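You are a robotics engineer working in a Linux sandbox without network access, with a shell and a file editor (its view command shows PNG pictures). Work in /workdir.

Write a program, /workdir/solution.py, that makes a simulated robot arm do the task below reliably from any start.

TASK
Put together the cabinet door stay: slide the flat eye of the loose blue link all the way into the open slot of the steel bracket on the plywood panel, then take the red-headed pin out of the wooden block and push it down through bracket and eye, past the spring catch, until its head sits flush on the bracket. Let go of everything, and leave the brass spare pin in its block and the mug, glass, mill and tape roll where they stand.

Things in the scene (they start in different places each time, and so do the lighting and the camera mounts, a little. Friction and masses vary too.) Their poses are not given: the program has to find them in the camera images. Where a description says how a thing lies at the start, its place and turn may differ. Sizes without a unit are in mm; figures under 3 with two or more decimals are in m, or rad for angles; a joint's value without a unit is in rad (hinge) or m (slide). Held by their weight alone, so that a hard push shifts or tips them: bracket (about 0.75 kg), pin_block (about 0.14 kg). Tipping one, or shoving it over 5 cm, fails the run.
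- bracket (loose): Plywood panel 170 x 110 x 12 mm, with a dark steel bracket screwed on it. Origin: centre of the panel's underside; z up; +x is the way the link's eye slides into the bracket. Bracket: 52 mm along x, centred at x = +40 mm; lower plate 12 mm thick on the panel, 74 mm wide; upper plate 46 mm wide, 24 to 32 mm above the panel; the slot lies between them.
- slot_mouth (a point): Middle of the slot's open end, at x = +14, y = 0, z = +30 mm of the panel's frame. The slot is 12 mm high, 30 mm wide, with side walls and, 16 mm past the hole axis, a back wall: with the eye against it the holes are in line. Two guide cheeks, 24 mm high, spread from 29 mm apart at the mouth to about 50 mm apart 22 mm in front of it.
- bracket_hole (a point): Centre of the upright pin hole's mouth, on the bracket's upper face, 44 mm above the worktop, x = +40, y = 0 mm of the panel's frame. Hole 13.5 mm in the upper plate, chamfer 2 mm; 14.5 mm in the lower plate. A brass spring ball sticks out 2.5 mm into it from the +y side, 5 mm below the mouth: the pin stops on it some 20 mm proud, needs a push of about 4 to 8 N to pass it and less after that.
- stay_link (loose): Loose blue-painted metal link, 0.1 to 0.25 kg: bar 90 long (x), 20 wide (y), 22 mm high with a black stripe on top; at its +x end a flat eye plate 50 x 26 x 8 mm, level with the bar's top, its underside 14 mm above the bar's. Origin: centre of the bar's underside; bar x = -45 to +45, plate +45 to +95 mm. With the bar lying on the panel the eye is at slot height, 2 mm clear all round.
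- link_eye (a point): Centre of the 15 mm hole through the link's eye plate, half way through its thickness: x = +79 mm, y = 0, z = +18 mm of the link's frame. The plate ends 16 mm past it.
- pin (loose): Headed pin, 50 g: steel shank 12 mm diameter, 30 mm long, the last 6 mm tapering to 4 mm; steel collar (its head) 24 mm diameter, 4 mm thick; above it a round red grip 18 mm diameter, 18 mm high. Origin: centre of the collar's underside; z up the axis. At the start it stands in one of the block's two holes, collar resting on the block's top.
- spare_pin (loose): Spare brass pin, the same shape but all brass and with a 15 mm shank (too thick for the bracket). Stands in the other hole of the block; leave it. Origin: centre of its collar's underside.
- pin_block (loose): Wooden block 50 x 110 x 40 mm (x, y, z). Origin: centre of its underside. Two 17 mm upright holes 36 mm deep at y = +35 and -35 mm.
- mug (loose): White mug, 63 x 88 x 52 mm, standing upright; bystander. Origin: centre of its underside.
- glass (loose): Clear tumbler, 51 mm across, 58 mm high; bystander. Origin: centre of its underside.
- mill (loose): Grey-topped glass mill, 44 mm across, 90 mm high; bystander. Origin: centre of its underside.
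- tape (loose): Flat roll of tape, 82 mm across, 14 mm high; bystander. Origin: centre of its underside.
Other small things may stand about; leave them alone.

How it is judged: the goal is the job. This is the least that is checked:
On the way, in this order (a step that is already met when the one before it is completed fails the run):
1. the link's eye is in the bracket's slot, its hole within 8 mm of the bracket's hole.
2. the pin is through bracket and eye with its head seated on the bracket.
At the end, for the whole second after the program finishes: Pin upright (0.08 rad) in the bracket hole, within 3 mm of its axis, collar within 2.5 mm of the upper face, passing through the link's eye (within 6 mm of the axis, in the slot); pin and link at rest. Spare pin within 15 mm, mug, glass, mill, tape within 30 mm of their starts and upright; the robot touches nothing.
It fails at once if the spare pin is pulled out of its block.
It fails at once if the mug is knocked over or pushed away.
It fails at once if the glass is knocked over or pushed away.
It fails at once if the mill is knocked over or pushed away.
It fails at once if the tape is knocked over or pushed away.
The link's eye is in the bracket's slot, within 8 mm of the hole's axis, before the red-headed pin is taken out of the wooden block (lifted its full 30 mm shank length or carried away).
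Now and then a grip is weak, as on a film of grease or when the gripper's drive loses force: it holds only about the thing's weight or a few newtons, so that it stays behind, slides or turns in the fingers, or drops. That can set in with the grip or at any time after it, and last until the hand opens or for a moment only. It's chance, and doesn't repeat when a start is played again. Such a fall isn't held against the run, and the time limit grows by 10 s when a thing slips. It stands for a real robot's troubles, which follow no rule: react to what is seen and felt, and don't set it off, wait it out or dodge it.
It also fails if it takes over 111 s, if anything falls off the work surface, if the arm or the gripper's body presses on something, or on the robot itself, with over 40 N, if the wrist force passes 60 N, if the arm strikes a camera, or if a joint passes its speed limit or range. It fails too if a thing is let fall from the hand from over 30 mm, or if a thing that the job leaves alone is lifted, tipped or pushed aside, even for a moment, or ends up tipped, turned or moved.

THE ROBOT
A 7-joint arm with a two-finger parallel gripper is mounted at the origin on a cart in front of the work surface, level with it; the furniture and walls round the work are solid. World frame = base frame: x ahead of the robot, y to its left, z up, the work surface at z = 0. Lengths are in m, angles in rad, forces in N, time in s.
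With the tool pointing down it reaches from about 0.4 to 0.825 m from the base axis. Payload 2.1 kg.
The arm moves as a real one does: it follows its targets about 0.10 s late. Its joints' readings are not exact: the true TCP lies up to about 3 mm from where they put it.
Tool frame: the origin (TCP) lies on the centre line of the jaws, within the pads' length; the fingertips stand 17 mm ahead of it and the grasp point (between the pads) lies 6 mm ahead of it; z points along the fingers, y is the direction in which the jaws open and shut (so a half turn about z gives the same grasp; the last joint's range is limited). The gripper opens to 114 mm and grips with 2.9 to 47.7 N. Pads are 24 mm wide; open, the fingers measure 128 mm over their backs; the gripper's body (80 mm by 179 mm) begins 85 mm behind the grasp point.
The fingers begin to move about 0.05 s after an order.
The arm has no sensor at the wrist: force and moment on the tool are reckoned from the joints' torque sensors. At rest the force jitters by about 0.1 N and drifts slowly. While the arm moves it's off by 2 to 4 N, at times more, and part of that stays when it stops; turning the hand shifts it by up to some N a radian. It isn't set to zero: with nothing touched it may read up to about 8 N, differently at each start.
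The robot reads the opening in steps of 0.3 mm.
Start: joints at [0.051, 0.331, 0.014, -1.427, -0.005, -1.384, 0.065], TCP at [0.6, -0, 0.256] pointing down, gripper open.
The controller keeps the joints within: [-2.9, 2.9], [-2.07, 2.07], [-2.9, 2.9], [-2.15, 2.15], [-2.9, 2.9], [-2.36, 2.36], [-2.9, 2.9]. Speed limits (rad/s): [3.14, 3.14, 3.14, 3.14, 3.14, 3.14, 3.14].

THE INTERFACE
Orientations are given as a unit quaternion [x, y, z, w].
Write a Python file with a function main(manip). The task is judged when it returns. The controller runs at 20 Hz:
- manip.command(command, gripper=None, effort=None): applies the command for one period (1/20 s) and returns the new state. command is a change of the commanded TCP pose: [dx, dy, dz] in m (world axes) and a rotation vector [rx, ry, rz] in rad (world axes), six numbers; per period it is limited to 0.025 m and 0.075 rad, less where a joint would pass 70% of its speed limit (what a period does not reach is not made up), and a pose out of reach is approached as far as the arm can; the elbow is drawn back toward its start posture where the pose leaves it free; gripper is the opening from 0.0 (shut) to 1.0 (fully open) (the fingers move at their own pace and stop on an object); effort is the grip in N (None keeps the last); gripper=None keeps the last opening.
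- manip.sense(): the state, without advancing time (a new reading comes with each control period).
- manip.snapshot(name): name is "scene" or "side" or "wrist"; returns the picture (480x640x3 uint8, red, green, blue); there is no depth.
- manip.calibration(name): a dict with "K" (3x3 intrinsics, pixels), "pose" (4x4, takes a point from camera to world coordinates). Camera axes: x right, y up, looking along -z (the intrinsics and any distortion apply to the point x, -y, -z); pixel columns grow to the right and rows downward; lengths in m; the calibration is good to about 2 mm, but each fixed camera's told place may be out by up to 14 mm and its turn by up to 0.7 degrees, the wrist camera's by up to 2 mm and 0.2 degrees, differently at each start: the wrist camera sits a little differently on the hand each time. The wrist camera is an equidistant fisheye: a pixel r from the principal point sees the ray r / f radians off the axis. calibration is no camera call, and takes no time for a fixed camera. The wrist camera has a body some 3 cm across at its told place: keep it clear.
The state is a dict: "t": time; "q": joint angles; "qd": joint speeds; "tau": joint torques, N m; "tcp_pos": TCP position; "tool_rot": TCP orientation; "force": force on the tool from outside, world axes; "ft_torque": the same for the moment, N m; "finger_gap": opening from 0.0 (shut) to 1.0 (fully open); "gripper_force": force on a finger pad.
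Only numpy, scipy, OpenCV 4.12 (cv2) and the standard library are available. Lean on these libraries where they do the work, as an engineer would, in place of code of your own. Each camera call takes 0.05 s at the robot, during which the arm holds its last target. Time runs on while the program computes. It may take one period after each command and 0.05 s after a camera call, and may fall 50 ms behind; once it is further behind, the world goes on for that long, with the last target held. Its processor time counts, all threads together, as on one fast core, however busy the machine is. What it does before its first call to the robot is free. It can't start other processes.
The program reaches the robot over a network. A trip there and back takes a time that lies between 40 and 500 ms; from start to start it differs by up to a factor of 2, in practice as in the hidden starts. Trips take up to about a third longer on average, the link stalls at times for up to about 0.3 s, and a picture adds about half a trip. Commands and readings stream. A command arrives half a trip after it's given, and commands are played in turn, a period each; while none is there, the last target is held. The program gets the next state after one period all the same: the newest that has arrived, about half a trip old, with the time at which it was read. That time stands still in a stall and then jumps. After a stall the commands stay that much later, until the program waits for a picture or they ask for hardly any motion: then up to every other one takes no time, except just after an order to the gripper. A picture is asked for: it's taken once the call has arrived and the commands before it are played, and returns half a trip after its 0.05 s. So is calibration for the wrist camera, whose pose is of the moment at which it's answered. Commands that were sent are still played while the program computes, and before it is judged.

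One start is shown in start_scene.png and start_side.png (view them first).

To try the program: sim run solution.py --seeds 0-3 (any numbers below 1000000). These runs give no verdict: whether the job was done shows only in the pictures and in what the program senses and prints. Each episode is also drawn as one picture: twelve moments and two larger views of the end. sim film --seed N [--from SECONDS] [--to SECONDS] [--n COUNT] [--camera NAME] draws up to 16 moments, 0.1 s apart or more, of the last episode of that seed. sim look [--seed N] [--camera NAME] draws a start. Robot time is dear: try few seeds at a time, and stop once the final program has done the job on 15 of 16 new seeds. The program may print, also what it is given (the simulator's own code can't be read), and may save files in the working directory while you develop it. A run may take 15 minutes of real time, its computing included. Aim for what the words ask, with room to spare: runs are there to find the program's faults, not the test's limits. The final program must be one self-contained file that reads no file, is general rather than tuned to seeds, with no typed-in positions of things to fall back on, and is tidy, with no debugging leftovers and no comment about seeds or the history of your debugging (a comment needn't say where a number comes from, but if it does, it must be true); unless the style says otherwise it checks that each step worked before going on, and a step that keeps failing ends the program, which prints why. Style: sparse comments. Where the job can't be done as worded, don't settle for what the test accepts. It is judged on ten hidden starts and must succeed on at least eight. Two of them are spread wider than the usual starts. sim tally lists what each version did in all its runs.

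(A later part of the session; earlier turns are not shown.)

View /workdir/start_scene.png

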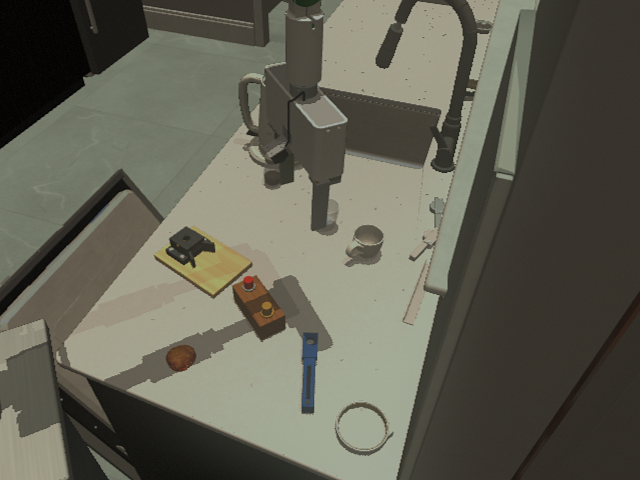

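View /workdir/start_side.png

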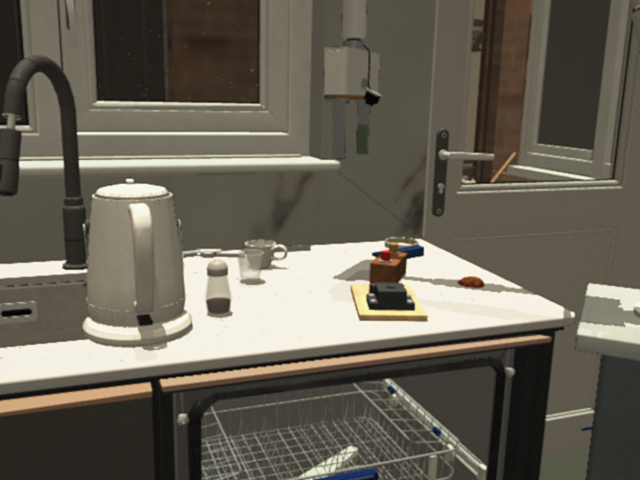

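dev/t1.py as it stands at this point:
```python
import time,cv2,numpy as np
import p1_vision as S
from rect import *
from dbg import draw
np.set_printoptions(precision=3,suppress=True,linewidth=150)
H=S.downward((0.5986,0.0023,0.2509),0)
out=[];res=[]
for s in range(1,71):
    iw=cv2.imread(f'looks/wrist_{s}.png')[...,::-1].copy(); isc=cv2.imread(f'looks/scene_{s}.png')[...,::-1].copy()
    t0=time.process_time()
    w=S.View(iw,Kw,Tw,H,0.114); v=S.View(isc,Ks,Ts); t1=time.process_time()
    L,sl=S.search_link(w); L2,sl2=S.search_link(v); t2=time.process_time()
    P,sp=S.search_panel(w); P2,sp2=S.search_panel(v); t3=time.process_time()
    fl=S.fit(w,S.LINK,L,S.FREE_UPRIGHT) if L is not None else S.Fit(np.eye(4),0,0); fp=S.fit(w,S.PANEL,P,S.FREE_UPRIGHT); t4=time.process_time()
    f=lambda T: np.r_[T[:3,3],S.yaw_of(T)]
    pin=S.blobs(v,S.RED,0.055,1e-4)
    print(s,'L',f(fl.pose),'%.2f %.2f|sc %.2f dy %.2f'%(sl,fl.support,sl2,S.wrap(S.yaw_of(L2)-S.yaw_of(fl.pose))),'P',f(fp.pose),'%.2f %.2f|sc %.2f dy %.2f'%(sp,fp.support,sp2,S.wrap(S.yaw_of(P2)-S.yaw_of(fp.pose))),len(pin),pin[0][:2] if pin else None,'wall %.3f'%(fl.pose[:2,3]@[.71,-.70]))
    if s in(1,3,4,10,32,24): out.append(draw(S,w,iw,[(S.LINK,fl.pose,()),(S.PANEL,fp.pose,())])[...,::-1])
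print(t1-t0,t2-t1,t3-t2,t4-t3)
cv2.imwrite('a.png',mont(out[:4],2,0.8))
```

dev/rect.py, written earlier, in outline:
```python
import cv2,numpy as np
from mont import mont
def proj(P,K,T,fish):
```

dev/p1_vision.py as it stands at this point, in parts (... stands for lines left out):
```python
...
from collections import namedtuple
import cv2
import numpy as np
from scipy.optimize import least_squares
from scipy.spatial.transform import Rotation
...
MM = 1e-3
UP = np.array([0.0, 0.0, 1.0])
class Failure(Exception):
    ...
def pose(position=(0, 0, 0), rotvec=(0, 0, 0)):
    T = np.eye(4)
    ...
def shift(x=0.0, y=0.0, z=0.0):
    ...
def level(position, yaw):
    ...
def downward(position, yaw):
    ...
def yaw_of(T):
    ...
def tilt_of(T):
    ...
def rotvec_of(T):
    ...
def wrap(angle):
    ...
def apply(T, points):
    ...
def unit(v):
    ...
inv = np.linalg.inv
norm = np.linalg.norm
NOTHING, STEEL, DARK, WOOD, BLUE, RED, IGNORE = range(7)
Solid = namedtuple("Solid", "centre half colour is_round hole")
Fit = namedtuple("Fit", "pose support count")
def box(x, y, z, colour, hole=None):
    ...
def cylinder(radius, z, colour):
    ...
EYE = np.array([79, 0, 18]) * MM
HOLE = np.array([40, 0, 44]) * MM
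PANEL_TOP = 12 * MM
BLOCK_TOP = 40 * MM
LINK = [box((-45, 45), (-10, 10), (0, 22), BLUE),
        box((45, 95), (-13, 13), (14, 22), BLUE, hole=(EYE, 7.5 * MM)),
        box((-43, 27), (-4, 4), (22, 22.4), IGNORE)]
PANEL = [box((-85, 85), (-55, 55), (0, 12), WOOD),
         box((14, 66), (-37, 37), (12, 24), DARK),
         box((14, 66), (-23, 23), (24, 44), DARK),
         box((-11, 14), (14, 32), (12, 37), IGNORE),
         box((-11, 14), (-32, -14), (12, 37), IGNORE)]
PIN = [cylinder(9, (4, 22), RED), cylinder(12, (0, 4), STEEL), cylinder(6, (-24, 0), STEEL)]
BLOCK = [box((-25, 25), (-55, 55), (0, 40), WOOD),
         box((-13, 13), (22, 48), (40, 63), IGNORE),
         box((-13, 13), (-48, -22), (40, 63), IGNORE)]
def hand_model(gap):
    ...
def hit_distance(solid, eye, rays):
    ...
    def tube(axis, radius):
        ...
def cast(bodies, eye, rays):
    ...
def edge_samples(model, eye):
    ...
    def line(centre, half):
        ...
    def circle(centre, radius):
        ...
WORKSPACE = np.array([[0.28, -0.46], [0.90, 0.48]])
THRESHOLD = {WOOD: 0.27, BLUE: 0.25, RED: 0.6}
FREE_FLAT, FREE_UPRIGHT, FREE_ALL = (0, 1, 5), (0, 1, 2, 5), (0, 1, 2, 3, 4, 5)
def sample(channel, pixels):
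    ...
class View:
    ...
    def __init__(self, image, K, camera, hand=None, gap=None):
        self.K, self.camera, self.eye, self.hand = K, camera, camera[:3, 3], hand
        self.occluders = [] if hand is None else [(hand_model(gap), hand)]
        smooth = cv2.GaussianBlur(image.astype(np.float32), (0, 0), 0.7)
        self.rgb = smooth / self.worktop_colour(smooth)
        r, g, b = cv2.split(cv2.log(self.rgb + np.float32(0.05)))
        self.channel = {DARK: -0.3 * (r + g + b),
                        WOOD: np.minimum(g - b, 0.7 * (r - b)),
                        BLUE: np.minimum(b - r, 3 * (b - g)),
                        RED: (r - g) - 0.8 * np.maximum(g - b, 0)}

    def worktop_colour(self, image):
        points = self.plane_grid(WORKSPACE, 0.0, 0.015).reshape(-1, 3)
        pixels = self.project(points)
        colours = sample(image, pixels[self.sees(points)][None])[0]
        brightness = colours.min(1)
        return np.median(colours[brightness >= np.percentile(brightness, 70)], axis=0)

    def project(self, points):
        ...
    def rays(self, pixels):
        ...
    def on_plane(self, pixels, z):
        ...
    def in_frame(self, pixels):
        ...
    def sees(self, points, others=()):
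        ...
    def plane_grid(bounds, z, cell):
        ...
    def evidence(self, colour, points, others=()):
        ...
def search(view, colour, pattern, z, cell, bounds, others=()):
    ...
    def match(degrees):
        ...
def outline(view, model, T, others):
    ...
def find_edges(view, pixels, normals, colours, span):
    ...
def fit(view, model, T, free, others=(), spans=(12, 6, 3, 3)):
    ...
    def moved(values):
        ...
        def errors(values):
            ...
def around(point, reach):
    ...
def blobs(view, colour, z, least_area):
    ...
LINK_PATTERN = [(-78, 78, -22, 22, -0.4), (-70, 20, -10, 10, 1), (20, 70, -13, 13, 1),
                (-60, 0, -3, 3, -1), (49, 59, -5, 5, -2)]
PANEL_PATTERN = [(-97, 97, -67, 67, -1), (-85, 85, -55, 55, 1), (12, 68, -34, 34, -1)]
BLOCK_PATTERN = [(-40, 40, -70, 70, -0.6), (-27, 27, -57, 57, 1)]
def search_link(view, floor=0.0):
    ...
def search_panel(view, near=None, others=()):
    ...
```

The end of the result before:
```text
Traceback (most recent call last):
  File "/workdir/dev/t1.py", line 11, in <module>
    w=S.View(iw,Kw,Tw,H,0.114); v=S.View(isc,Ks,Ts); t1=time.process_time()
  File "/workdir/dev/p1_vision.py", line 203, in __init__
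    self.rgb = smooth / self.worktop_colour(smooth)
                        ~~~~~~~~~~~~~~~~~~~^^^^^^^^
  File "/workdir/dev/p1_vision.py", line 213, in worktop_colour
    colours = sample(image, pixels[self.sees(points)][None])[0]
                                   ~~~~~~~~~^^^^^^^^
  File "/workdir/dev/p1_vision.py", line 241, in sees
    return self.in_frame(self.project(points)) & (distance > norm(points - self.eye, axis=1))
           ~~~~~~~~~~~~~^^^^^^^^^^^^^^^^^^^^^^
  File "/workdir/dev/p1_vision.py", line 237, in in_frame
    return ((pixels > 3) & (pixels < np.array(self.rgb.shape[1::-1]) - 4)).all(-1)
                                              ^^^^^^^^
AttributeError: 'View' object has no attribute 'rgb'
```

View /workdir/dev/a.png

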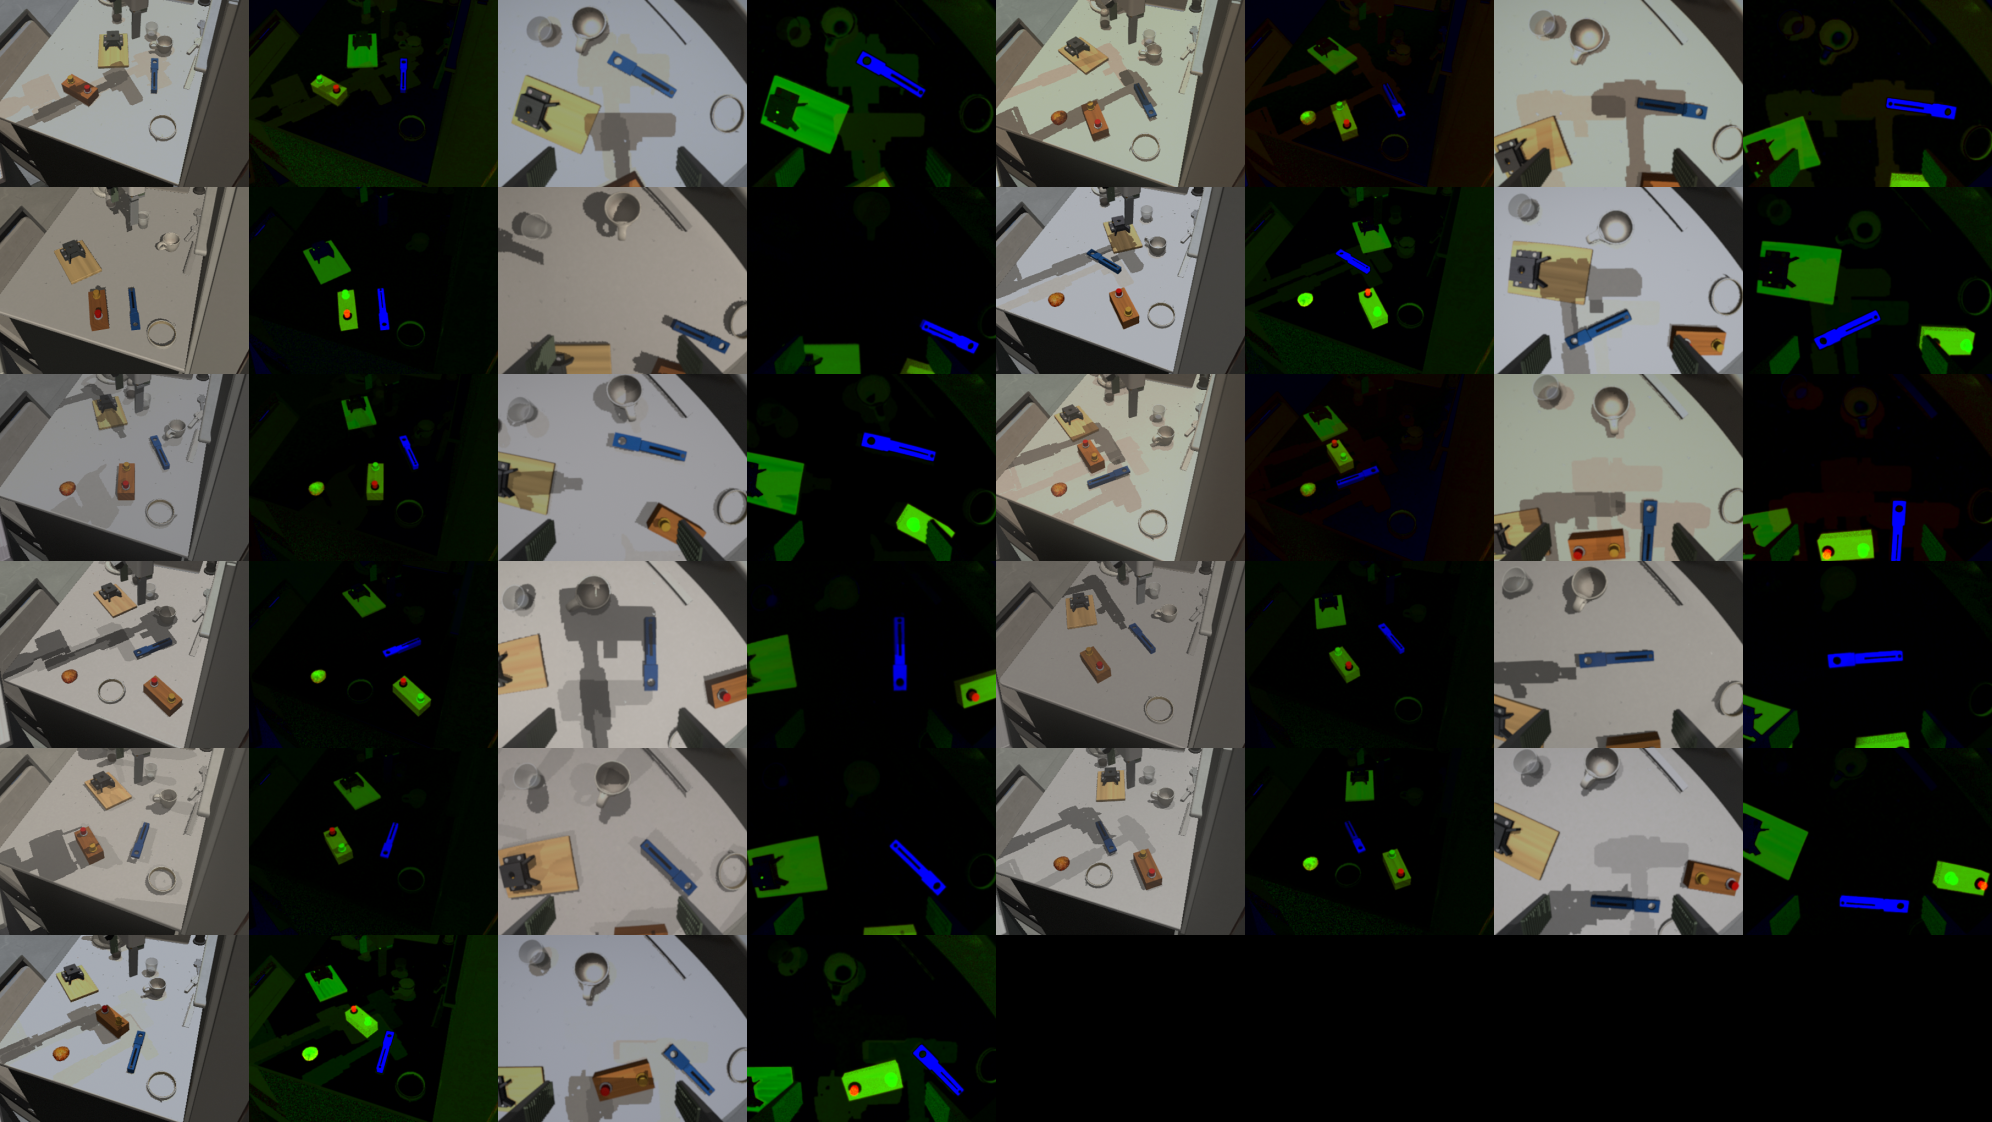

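```bash
cd /workdir/dev; python3 - <<'E'
s=open('p1_vision.py').read()
s=s.replace("""        smooth = cv2.GaussianBlur(image.astype(np.float32), (0, 0), 0.7)
        self.rgb = smooth / self.worktop_colour(smooth)
""","""        self.rgb = cv2.GaussianBlur(image.astype(np.float32), (0, 0), 0.7)
        self.rgb /= self.worktop_colour()
""").replace("def worktop_colour(self, image):","def worktop_colour(self):").replace("sample(image, pixels[self","sample(self.rgb, pixels[self")
open('p1_vision.py','w').write(s)
E
OMP_NUM_THREADS=1 python3 t1.py
```

```text
1 L [ 0.701 -0.108 -0.001  1.624] 0.77 0.96|sc 0.64 dy -0.02 P [ 0.66   0.207 -0.     2.025] 0.57 0.99|sc 0.47 dy -0.00 1 [ 0.537 -0.19 ] wall 0.573
2 L [ 0.635 -0.053 -0.004  1.849] 0.76 1.00|sc 0.63 dy -0.03 P [ 0.449 -0.113 -0.072 -0.117] 0.26 0.31|sc 0.53 dy 1.27 1 [ 0.475 -0.107] wall 0.488
3 L [ 0.619 -0.045 -0.004 -0.094] 0.80 1.00|sc 0.58 dy 0.02 P [ 0.566  0.1   -0.     1.661] 0.52 1.00|sc 0.51 dy -0.09 1 [ 0.581 -0.121] wall 0.471
4 L [ 0.664 -0.063 -0.004  1.056] 0.74 1.00|sc 0.76 dy -0.01 P [ 0.601  0.138 -0.001  1.166] 0.58 0.98|sc 0.54 dy -0.01 1 [ 0.459 -0.005] wall 0.516
5 L [ 0.583 -0.057 -0.008  1.238] 0.77 0.98|sc 0.76 dy 0.02 P [ 0.558  0.266 -0.004  1.365] 0.56 0.98|sc 0.58 dy -0.00 1 [ 0.436 -0.189] wall 0.454
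6 L [ 0.58  -0.005 -0.004  0.42 ] 0.76 1.00|sc 0.73 dy -0.00 P [0.527 0.148 0.    1.456] 0.56 0.99|sc 0.59 dy 0.01 1 [ 0.437 -0.099] wall 0.415
7 L [ 0.623  0.03  -0.007 -1.864] 0.76 0.97|sc 0.75 dy 0.01 P [ 0.588  0.29  -0.002  1.308] 0.45 0.98|sc 0.28 dy 0.02 1 [0.461 0.038] wall 0.421
8 L [ 0.618 -0.085 -0.003 -1.692] 0.76 0.99|sc 0.72 dy 0.02 P [ 0.521  0.194 -0.001  1.866] 0.48 0.98|sc 0.38 dy 0.02 1 [ 0.451 -0.144] wall 0.499
9 L [ 0.54   0.008 -0.003  2.324] 0.74 1.00|sc 0.59 dy -0.09 P [0.701 0.109 0.001 1.86 ] 0.21 0.95|sc 0.54 dy -0.01 1 [ 0.493 -0.089] wall 0.378
10 L [ 0.614 -0.233 -0.004  3.002] 0.67 0.84|sc 0.69 dy -0.00 P [ 0.643  0.06  -0.001  1.229] 0.47 0.99|sc 0.14 dy 2.23 1 [ 0.477 -0.007] wall 0.599
11 L [ 0.496 -0.157 -0.002  1.709] 0.41 1.00|sc 0.74 dy -0.03 P [ 0.542  0.272 -0.008  1.106] 0.48 0.99|sc 0.61 dy -0.02 1 [ 0.644 -0.155] wall 0.462
12 L [ 0.585 -0.177 -0.004 -1.824] 0.75 1.00|sc 0.79 dy -0.06 P [0.613 0.213 0.    1.259] 0.41 0.99|sc 0.27 dy -0.53 1 [ 0.644 -0.003] wall 0.539
13 L [ 0.659 -0.042  0.001 -2.082] 0.80 0.95|sc 0.73 dy -0.05 P [0.601 0.104 0.001 1.338] 0.23 0.98|sc 0.33 dy -0.05 1 [ 0.491 -0.143] wall 0.497
14 L [ 0.548 -0.207  0.002  1.09 ] 0.79 0.90|sc 0.79 dy -0.01 P [ 0.67   0.233 -0.001  1.935] 0.37 0.98|sc 0.06 dy -2.11 1 [ 0.511 -0.099] wall 0.534
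15 L [ 0.605 -0.13   0.    -0.785] 0.79 0.97|sc 0.61 dy 0.02 P [0.492 0.225 0.    1.118] 0.32 0.99|sc 0.68 dy 0.03 1 [ 0.626 -0.026] wall 0.521
16 L [ 0.499 -0.096 -0.108 -1.978] 0.40 0.83|sc 0.73 dy -0.05 P [0.64  0.172 0.001 1.427] 0.57 0.98|sc 0.60 dy -0.03 1 [ 0.511 -0.026] wall 0.421
17 L [ 0.497 -0.03  -0.004  0.35 ] 0.72 1.00|sc 0.61 dy 0.07 P [ 0.602  0.23  -0.     1.447] 0.51 0.98|sc 0.48 dy -0.02 1 [ 0.541 -0.155] wall 0.374
18 L [ 0.511 -0.169 -0.018 -0.706] 0.46 0.66|sc 0.70 dy 3.08 P [0.62  0.235 0.001 1.164] 0.57 0.98|sc 0.36 dy 0.02 1 [ 0.618 -0.071] wall 0.481
19 L [ 0.55  -0.001 -0.004 -2.988] 0.77 0.98|sc 0.57 dy -0.05 P [ 0.587  0.205 -0.001  1.138] 0.36 0.98|sc 0.58 dy -0.02 1 [ 0.558 -0.204] wall 0.391
20 L [ 0.537 -0.148 -0.003 -1.976] 0.63 0.99|sc 0.77 dy 0.02 P [0.454 0.106 0.002 1.6  ] 0.42 0.95|sc 0.61 dy 0.04 1 [ 0.437 -0.151] wall 0.485
21 L [ 0.503 -0.106 -0.002 -0.953] 0.54 0.92|sc 0.66 dy -0.06 P [ 0.537 -0.091  0.025 -2.942] 0.22 0.20|sc 0.28 dy -2.64 1 [ 0.617 -0.117] wall 0.431
22 L [ 0.658 -0.095 -0.004  1.69 ] 0.74 1.00|sc 0.55 dy 0.02 P [ 0.614  0.198 -0.001  1.735] 0.56 0.99|sc 0.42 dy -0.02 1 [ 0.576 -0.131] wall 0.534
23 L [ 0.633  0.037 -0.003 -1.798] 0.76 1.00|sc 0.79 dy -0.05 P [ 0.51   0.206 -0.004  1.196] 0.41 0.97|sc 0.43 dy -0.08 1 [ 0.53  -0.052] wall 0.423
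24 L [ 0.54  -0.162 -0.004  0.834] 0.67 0.99|sc 0.78 dy 0.04 P [ 0.508  0.251 -0.002  1.585] 0.29 0.99|sc 0.53 dy -0.01 1 [0.53  0.024] wall 0.497
25 L [ 0.716 -0.036 -0.004  2.193] 0.75 1.00|sc 0.56 dy -0.10 P [ 0.534  0.127 -0.004  1.45 ] 0.31 0.99|sc 0.32 dy -0.05 1 [ 0.58  -0.159] wall 0.533
26 L [ 0.563 -0.186 -0.007 -0.042] 0.74 0.80|sc 0.66 dy 0.04 P [0.635 0.198 0.001 1.788] 0.33 0.98|sc 0.34 dy -0.01 1 [ 0.576 -0.039] wall 0.530
27 L [ 0.546  0.031 -0.007  2.499] 0.77 0.99|sc 0.53 dy -0.02 P [ 0.628  0.259 -0.003  1.404] 0.41 1.00|sc 0.42 dy -0.04 1 [0.468 0.017] wall 0.366
28 L [ 0.517  0.008 -0.005 -1.637] 0.74 0.90|sc 0.76 dy 0.03 P [ 0.65   0.214 -0.002  1.115] 0.54 0.99|sc 0.43 dy 0.07 1 [ 0.585 -0.217] wall 0.361
29 L [ 0.475 -0.136  0.002 -0.326] 0.35 0.49|sc 0.61 dy 3.08 P [ 0.498  0.169 -0.001  1.35 ] 0.42 0.98|sc 0.52 dy 0.01 1 [ 0.587 -0.069] wall 0.432
30 L [ 0.601 -0.092 -0.005  0.762] 0.76 1.00|sc 0.71 dy 0.01 P [ 0.671  0.157 -0.001  1.671] 0.67 0.98|sc 0.62 dy -0.03 1 [ 0.472 -0.029] wall 0.491
31 L [ 0.647 -0.018 -0.002 -2.183] 0.80 0.99|sc 0.77 dy -0.02 P [ 0.552  0.19  -0.001  1.551] 0.41 0.98|sc 0.10 dy 0.02 1 [ 0.476 -0.034] wall 0.472
32 L [ 0.555  0.016 -0.002  2.021] 0.79 0.98|sc 0.64 dy -0.07 P [0.662 0.139 0.001 1.399] 0.53 0.99|sc 0.59 dy -0.00 1 [ 0.529 -0.117] wall 0.383
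33 L [ 0.675 -0.08  -0.003  1.352] 0.76 1.00|sc 0.77 dy 0.01 P [ 0.619  0.227 -0.001  1.332] 0.46 0.98|sc 0.31 dy 0.03 1 [ 0.529 -0.137] wall 0.535
34 L [ 0.482 -0.065 -0.006 -0.01 ] 0.76 0.99|sc 0.72 dy -0.06 P [ 0.474  0.038  0.028 -3.045] 0.28 0.25|sc 0.13 dy -1.56 1 [0.495 0.073] wall 0.388
35 L [ 0.555 -0.102 -0.009  1.727] 0.75 0.92|sc 0.66 dy -0.02 P [ 0.411 -0.088 -0.003  1.514] 0.24 0.15|sc 0.49 dy 0.51 1 [ 0.474 -0.146] wall 0.466
36 L [ 0.567 -0.222 -0.007  1.656] 0.77 1.00|sc 0.73 dy -0.02 P [ 0.48   0.149 -0.004  1.484] 0.48 0.91|sc 0.55 dy -0.02 1 [ 0.52  -0.042] wall 0.558
37 L [ 0.56  -0.013 -0.006 -0.445] 0.75 1.00|sc 0.56 dy -0.08 P [ 0.605  0.253 -0.003  1.781] 0.46 0.99|sc 0.07 dy 0.17 1 [ 0.471 -0.097] wall 0.407
38 L [ 0.553 -0.101 -0.002  0.419] 0.71 1.00|sc 0.71 dy -0.00 P [ 0.392 -0.082 -0.026 -1.888] 0.20 0.45|sc 0.31 dy -2.72 1 [ 0.478 -0.1  ] wall 0.463
39 L [ 0.646 -0.065 -0.005  0.342] 0.78 1.00|sc 0.74 dy -0.03 P [ 0.53   0.223 -0.001  1.386] 0.33 0.97|sc 0.24 dy -0.02 1 [0.594 0.047] wall 0.504
40 L [ 0.651 -0.081 -0.006  1.076] 0.75 1.00|sc 0.74 dy -0.03 P [ 0.618  0.133 -0.002  1.144] 0.44 0.98|sc 0.44 dy -0.03 1 [0.49  0.043] wall 0.519
41 L [ 0.574 -0.014 -0.003 -1.262] 0.75 0.99|sc 0.65 dy 0.01 P [ 0.521  0.283 -0.001  1.904] 0.52 0.99|sc 0.59 dy -0.02 1 [0.453 0.03 ] wall 0.418
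42 L [ 0.587  0.037 -0.003 -1.513] 0.74 1.00|sc 0.69 dy -0.02 P [ 0.666  0.159 -0.     1.782] 0.39 0.97|sc 0.53 dy -0.07 1 [ 0.576 -0.074] wall 0.390
43 L [ 0.509 -0.109 -0.004  0.29 ] 0.66 0.99|sc 0.78 dy -0.05 P [ 0.612  0.039 -0.     1.918] 0.55 0.97|sc 0.14 dy 1.85 1 [0.461 0.019] wall 0.438
44 L [ 0.711 -0.026 -0.004 -1.818] 0.76 0.97|sc 0.74 dy -0.03 P [ 0.394 -0.049  0.029  3.087] 0.36 0.87|sc 0.53 dy -1.10 1 [ 0.451 -0.098] wall 0.523
45 L [ 0.554  0.023 -0.006  2.53 ] 0.76 0.99|sc 0.56 dy -0.16 P [ 0.66   0.132 -0.006  1.893] 0.69 1.00|sc 0.64 dy -0.04 1 [ 0.485 -0.029] wall 0.377
46 L [ 0.578 -0.045 -0.007 -0.627] 0.79 0.82|sc 0.63 dy -0.07 P [ 0.508  0.119 -0.002  1.702] 0.44 0.97|sc 0.16 dy -0.13 1 [ 0.543 -0.164] wall 0.442
47 L [ 0.567 -0.051 -0.005  3.082] 0.80 0.99|sc 0.61 dy 0.03 P [ 0.692  0.08  -0.001  1.183] 0.28 0.99|sc 0.25 dy 0.00 1 [ 0.507 -0.207] wall 0.438
48 L [ 0.644 -0.142 -0.007  0.709] 0.78 1.00|sc 0.78 dy 0.02 P [ 0.536  0.072 -0.001  1.775] 0.20 0.96|sc 0.24 dy -0.03 1 [ 0.561 -0.068] wall 0.557
49 L [ 0.668 -0.056 -0.002 -3.116] 0.76 0.92|sc 0.64 dy -0.03 P [0.621 0.243 0.    1.704] 0.31 0.96|sc 0.23 dy -0.03 1 [ 0.587 -0.205] wall 0.513
50 L [ 0.634 -0.005 -0.007  2.414] 0.78 0.95|sc 0.67 dy 0.06 P [0.593 0.163 0.001 2.047] 0.43 0.90|sc 0.12 dy 0.05 1 [0.475 0.023] wall 0.454
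51 L [ 0.627 -0.094 -0.007  0.27 ] 0.76 1.00|sc 0.76 dy -0.03 P [ 0.535 -0.229 -0.011 -2.711] 0.19 0.07|sc 0.17 dy -2.32 1 [ 0.584 -0.173] wall 0.511
52 L [ 0.686 -0.07  -0.006 -2.676] 0.77 0.98|sc 0.70 dy -0.01 P [ 0.59   0.181 -0.006  1.084] 0.59 0.96|sc 0.59 dy -0.00 1 [0.524 0.008] wall 0.536
53 L [ 0.658 -0.087 -0.005 -2.996] 0.81 0.87|sc 0.62 dy -0.04 P [ 0.447  0.084 -0.003  2.013] 0.35 1.00|sc 0.46 dy -0.06 1 [ 0.524 -0.12 ] wall 0.528
54 L [ 0.663 -0.114 -0.004 -1.957] 0.79 0.98|sc 0.77 dy -0.03 P [ 0.622  0.095 -0.     1.655] 0.41 0.97|sc 0.42 dy -0.08 1 [ 0.51  -0.037] wall 0.550
55 L [ 0.671  0.019 -0.    -1.127] 0.78 0.98|sc 0.76 dy -0.02 P [ 0.514  0.239 -0.004  1.308] 0.37 1.00|sc 0.36 dy 0.02 0 None wall 0.463
56 L [ 0.631 -0.174 -0.004  1.074] 0.80 1.00|sc 0.74 dy 0.01 P [ 0.671  0.135 -0.002  1.806] 0.54 0.99|sc 0.63 dy -0.03 1 [ 0.547 -0.07 ] wall 0.570
57 L [ 0.513 -0.105 -0.004  0.372] 0.64 1.00|sc 0.65 dy -0.02 P [0.636 0.088 0.003 1.418] 0.36 0.97|sc 0.43 dy -0.02 1 [ 0.568 -0.18 ] wall 0.438
58 L [ 0.662 -0.047 -0.003  2.817] 0.79 0.99|sc 0.54 dy -0.02 P [ 0.643  0.26  -0.002  1.29 ] 0.48 0.99|sc 0.63 dy -0.03 1 [ 0.548 -0.094] wall 0.503
59 L [ 0.54  -0.221 -0.012  0.28 ] 0.71 0.83|sc 0.73 dy -0.00 P [ 0.521  0.224 -0.001  1.456] 0.22 0.99|sc 0.14 dy -2.19 1 [ 0.543 -0.126] wall 0.538
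60 L [ 0.61  -0.027 -0.004  0.586] 0.72 1.00|sc 0.79 dy 0.01 P [0.497 0.171 0.002 2.067] 0.36 0.93|sc 0.19 dy -0.04 1 [ 0.52 -0.17] wall 0.452
61 L [ 0.574 -0.051 -0.003 -1.971] 0.70 0.96|sc 0.67 dy 0.05 P [ 0.633  0.227 -0.001  1.786] 0.35 0.99|sc 0.34 dy 0.03 1 [ 0.454 -0.028] wall 0.443
62 L [ 0.55  -0.109 -0.003  2.281] 0.73 0.86|sc 0.66 dy -0.05 P [ 0.57   0.277 -0.002  1.369] 0.53 0.97|sc 0.50 dy -0.08 1 [ 0.441 -0.02 ] wall 0.467
63 L [ 0.619 -0.172 -0.008  2.233] 0.76 0.98|sc 0.64 dy -0.14 P [ 0.497 -0.072  0.029 -0.12 ] 0.30 0.20|sc 0.43 dy 1.69 1 [ 0.475 -0.033] wall 0.560
64 L [ 0.528 -0.096 -0.009  1.023] 0.61 1.00|sc 0.76 dy 0.02 P [ 0.55   0.12  -0.     1.403] 0.25 0.98|sc 0.41 dy 0.03 1 [ 0.459 -0.146] wall 0.442
65 L [ 0.637 -0.024 -0.001  1.642] 0.77 0.99|sc 0.74 dy -0.00 P [ 0.398 -0.042  0.025 -3.014] 0.32 0.75|sc 0.40 dy -1.94 1 [ 0.481 -0.087] wall 0.469
66 L [ 0.53  -0.19  -0.042 -1.126] 0.68 0.63|sc 0.72 dy -0.10 P [0.625 0.07  0.001 1.704] 0.31 0.97|sc 0.37 dy -0.03 1 [ 0.471 -0.076] wall 0.509
67 L [ 0.561 -0.067 -0.006 -0.359] 0.76 1.00|sc 0.57 dy -0.06 P [ 0.472  0.151 -0.005  1.374] 0.38 0.94|sc 0.56 dy -0.05 1 [ 0.487 -0.079] wall 0.445
68 L [ 0.609 -0.077 -0.002 -2.314] 0.77 0.99|sc 0.82 dy 0.01 P [ 0.588  0.179 -0.001  1.705] 0.50 0.97|sc 0.30 dy -0.03 1 [0.456 0.024] wall 0.486
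69 L [ 0.649 -0.171  0.002 -3.138] 0.77 0.50|sc 0.74 dy 0.07 P [ 0.591  0.256 -0.     1.815] 0.48 0.98|sc 0.44 dy -0.03 1 [ 0.52  -0.099] wall 0.580
70 L [ 0.526 -0.056 -0.003  0.382] 0.77 1.00|sc 0.65 dy -0.07 P [ 0.557  0.287 -0.001  2.041] 0.43 0.99|sc 0.58 dy -0.09 1 [ 0.523 -0.228] wall 0.412
0.013055335000000667 0.04267286700000028 0.03989657500000021 0.05459649099999986
```

View /workdir/dev/a.png

```bash
cd /workdir/dev; cat > t2.py <<'E'
import time,cv2,numpy as np
import p1_vision as S
from rect import *
np.set_printoptions(precision=2,suppress=True,linewidth=150)
H=S.downward((0.5986,0.0023,0.2509),0)
S.THRESHOLD[S.WOOD]=0.15
R=[]
for s in range(1,71):
    iw=cv2.imread(f'looks/wrist_{s}.png')[...,::-1].copy(); isc=cv2.imread(f'looks/scene_{s}.png')[...,::-1].copy()
    row=[]
    for v in (S.View(iw,Kw,Tw,H,0.114),S.View(isc,Ks,Ts)):
        P,sp=S.search_panel(v)
        g=S.apply(P,v.plane_grid(np.array([[-.07,-.04],[-.015,.04]]),.012,.005))
        px=v.project(g); c=np.log(S.sample(v.rgb,px).reshape(-1,3)+.05)
        g2=v.plane_grid(np.array([[.45,-.15],[.72,.25]]),0,.004); w=S.sample(v.channel[S.WOOD],v.project(g2))
        row+=[sp,S.yaw_of(P),np.median(S.sample(v.channel[S.WOOD],px)),np.median(c[:,0]-c[:,1]),np.percentile(w,70),np.sort(v.channel[S.RED].ravel())[-30]]
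    print(s,np.array(row))
E
OMP_NUM_THREADS=1 python3 t2.py
```

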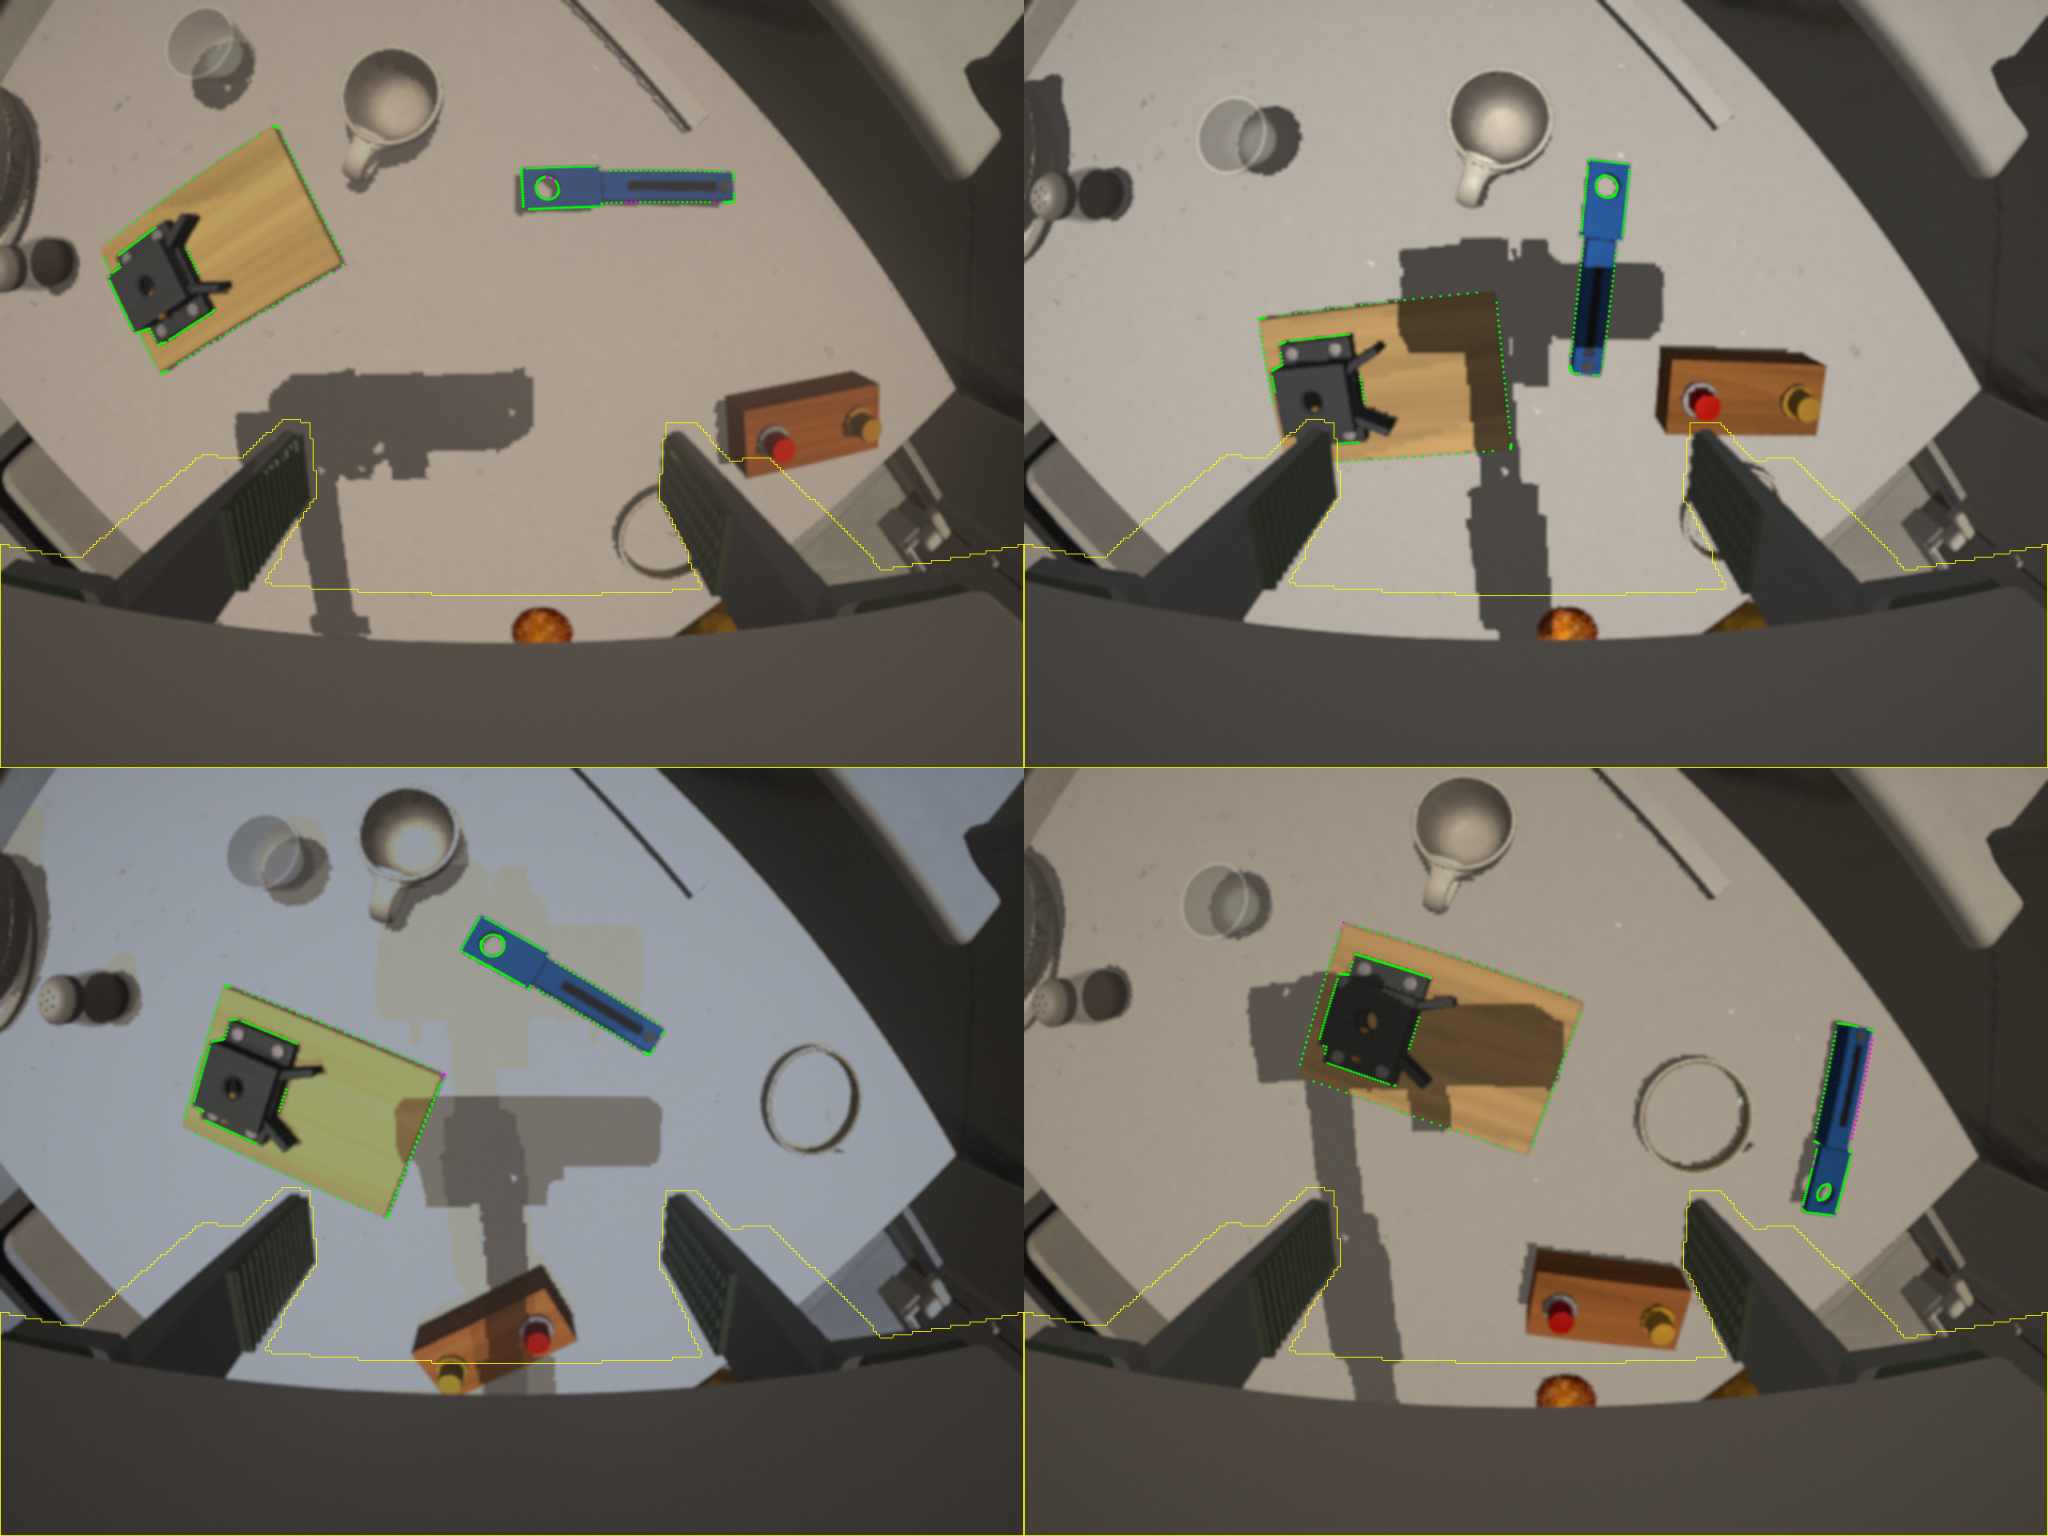

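```text
1 [0.72 2.02 0.34 0.12 0.   1.12 0.59 2.02 0.34 0.13 0.   1.58]
2 [0.31 1.19 0.33 0.11 0.   1.8  0.7  1.15 0.34 0.15 0.   1.37]
3 [0.69 1.68 0.34 0.17 0.   1.56 0.72 1.57 0.33 0.17 0.   1.69]
4 [0.75 1.15 0.33 0.   0.09 1.31 0.71 1.15 0.33 0.04 0.07 1.16]
5 [0.67 1.36 0.36 0.07 0.09 0.29 0.71 1.36 0.36 0.1  0.07 1.6 ]
6 [0.61 1.43 0.4  0.22 0.05 1.7  0.72 1.43 0.35 0.22 0.06 1.35]
7 [0.72 1.33 0.31 0.1  0.01 1.83 0.69 1.33 0.29 0.11 0.   0.83]
8 [0.51 1.85 0.39 0.21 0.06 1.47 0.7  1.85 0.31 0.27 0.02 1.13]
9 [0.74 1.85 0.27 0.03 0.01 1.18 0.64 1.82 0.34 0.08 0.05 1.65]
10 [0.75 1.22 0.32 0.17 0.   1.69 0.69 1.22 0.2  0.13 0.   0.92]
11 [0.57 1.12 0.36 0.16 0.   1.77 0.71 1.08 0.35 0.15 0.   1.52]
12 [0.72 1.26 0.3  0.05 0.   1.58 0.69 1.22 0.24 0.09 0.   1.61]
13 [0.72 1.33 0.27 0.2  0.   0.32 0.68 1.29 0.29 0.2  0.   1.72]
14 [0.71 1.95 0.31 0.15 0.   1.11 0.49 1.92 0.27 0.14 0.   1.  ]
15 [ 0.36  1.12  0.12 -0.01  0.06  0.97  0.72  1.15  0.4   0.22  0.06  1.71]
16 [0.74 1.43 0.33 0.08 0.06 1.1  0.71 1.4  0.35 0.13 0.03 1.74]
17 [0.71 1.47 0.33 0.13 0.   1.8  0.72 1.43 0.33 0.15 0.   1.69]
18 [0.74 1.15 0.34 0.21 0.   1.41 0.69 1.15 0.31 0.2  0.   1.07]
19 [0.67 1.15 0.3  0.06 0.   1.53 0.7  1.12 0.35 0.13 0.   1.7 ]
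20 [0.55 1.57 0.34 0.15 0.   1.32 0.72 1.64 0.35 0.16 0.   1.67]
21 [0.64 1.15 0.27 0.03 0.   1.59 0.7  1.12 0.28 0.06 0.   1.6 ]
22 [0.74 1.75 0.37 0.11 0.08 1.51 0.71 1.71 0.34 0.16 0.05 1.05]
23 [ 0.46  1.19  0.02 -0.05  0.    1.57  0.7   1.15  0.32  0.14  0.    1.05]
24 [0.48 1.57 0.28 0.   0.05 1.76 0.76 1.57 0.32 0.01 0.07 1.66]
25 [0.64 1.43 0.3  0.17 0.   1.71 0.68 1.43 0.3  0.17 0.   1.67]
26 [0.72 1.78 0.3  0.19 0.   1.61 0.7  1.78 0.3  0.2  0.   1.6 ]
27 [0.71 1.4  0.31 0.11 0.   1.9  0.69 1.36 0.31 0.13 0.   1.71]
28 [0.72 1.12 0.32 0.09 0.   1.83 0.69 1.15 0.32 0.14 0.   1.13]
29 [0.53 1.33 0.34 0.14 0.   1.66 0.71 1.36 0.34 0.19 0.   1.68]
30 [0.73 1.68 0.38 0.16 0.   1.81 0.62 1.64 0.37 0.16 0.   1.72]
31 [0.62 1.57 0.32 0.16 0.   1.94 0.66 1.57 0.27 0.2  0.   1.04]
32 [0.73 1.4  0.38 0.2  0.05 0.34 0.68 1.4  0.37 0.2  0.06 1.63]
33 [0.73 1.33 0.38 0.15 0.   0.27 0.72 1.36 0.29 0.13 0.01 1.03]
34 [0.36 1.75 0.26 0.07 0.01 1.63 0.67 1.68 0.25 0.11 0.01 0.95]
35 [0.34 2.02 0.21 0.04 0.   0.27 0.64 1.99 0.33 0.17 0.   1.63]
36 [0.53 1.47 0.38 0.24 0.05 1.89 0.71 1.47 0.34 0.27 0.02 1.81]
37 [0.73 1.78 0.32 0.12 0.   1.97 0.61 1.68 0.26 0.16 0.   0.68]
38 [0.67 1.71 0.26 0.   0.04 0.93 0.71 1.68 0.29 0.01 0.04 1.71]
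39 [0.5  1.4  0.27 0.04 0.03 1.28 0.7  1.36 0.29 0.15 0.01 0.84]
40 [0.73 1.12 0.32 0.15 0.   1.56 0.71 1.12 0.32 0.19 0.   1.64]
41 [0.6  1.88 0.35 0.21 0.   1.69 0.74 1.88 0.34 0.21 0.   1.58]
42 [0.74 1.78 0.29 0.07 0.03 1.25 0.59 1.71 0.34 0.12 0.02 1.7 ]
43 [0.76 1.92 0.34 0.32 0.   1.79 0.65 1.85 0.26 0.22 0.   0.94]
44 [0.41 2.06 0.29 0.03 0.   1.73 0.7  1.99 0.34 0.1  0.   1.61]
45 [0.74 1.88 0.39 0.17 0.   1.91 0.71 1.85 0.38 0.16 0.   1.64]
46 [0.62 1.71 0.35 0.22 0.03 1.35 0.66 1.57 0.3  0.21 0.01 1.12]
47 [ 0.73  1.19  0.27  0.04  0.    1.68  0.67  1.19  0.29  0.09 -0.    1.33]
48 [0.72 1.78 0.24 0.01 0.   1.81 0.73 1.75 0.26 0.04 0.   1.68]
49 [0.72 1.71 0.29 0.15 0.   1.27 0.68 1.68 0.29 0.18 0.   1.22]
50 [0.68 2.02 0.32 0.18 0.   1.76 0.62 2.13 0.27 0.17 0.   0.82]
51 [ 0.67  1.29  0.25 -0.    0.06  1.51  0.71  1.29  0.25  0.02  0.04  1.23]
52 [0.67 1.08 0.36 0.15 0.   1.8  0.72 1.08 0.35 0.15 0.   1.57]
53 [0.6  2.02 0.33 0.15 0.   0.12 0.69 1.95 0.33 0.15 0.   1.65]
54 [0.73 1.64 0.32 0.14 0.02 1.71 0.72 1.57 0.31 0.19 0.01 1.73]
55 [0.43 1.29 0.24 0.12 0.   1.71 0.69 1.29 0.3  0.15 0.   0.38]
56 [0.73 1.82 0.34 0.15 0.   1.05 0.7  1.78 0.36 0.15 0.   1.65]
57 [0.75 1.43 0.32 0.14 0.   1.71 0.72 1.4  0.32 0.14 0.   1.67]
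58 [0.73 1.29 0.33 0.14 0.   0.31 0.68 1.26 0.36 0.15 0.   1.75]
59 [0.47 1.47 0.28 0.02 0.03 0.31 0.69 1.43 0.25 0.08 0.   1.45]
60 [0.47 2.06 0.33 0.13 0.   1.82 0.67 2.02 0.28 0.14 0.   0.67]
61 [0.72 1.78 0.3  0.08 0.   1.4  0.7  1.82 0.31 0.13 0.02 0.87]
62 [0.72 1.36 0.32 0.02 0.06 1.57 0.7  1.33 0.32 0.08 0.02 1.6 ]
63 [0.44 1.57 0.3  0.12 0.   1.74 0.69 1.57 0.32 0.15 0.   1.68]
64 [0.68 1.4  0.28 0.   0.06 1.5  0.74 1.43 0.31 0.03 0.03 1.58]
65 [ 0.35 -2.97  0.6   0.37  0.    1.8   0.68  1.29  0.31  0.18  0.    0.94]
66 [0.72 1.71 0.3  0.25 0.01 0.89 0.71 1.71 0.3  0.26 0.   1.67]
67 [0.53 1.4  0.34 0.12 0.   1.93 0.71 1.33 0.35 0.15 0.   1.7 ]
68 [0.72 1.71 0.33 0.17 0.   1.4  0.65 1.68 0.3  0.18 0.   0.97]
69 [0.73 1.82 0.33 0.14 0.   1.14 0.7  1.78 0.33 0.16 0.   1.1 ]
70 [0.74 2.02 0.3  0.07 0.   1.22 0.71 1.95 0.35 0.14 0.   1.79]
```

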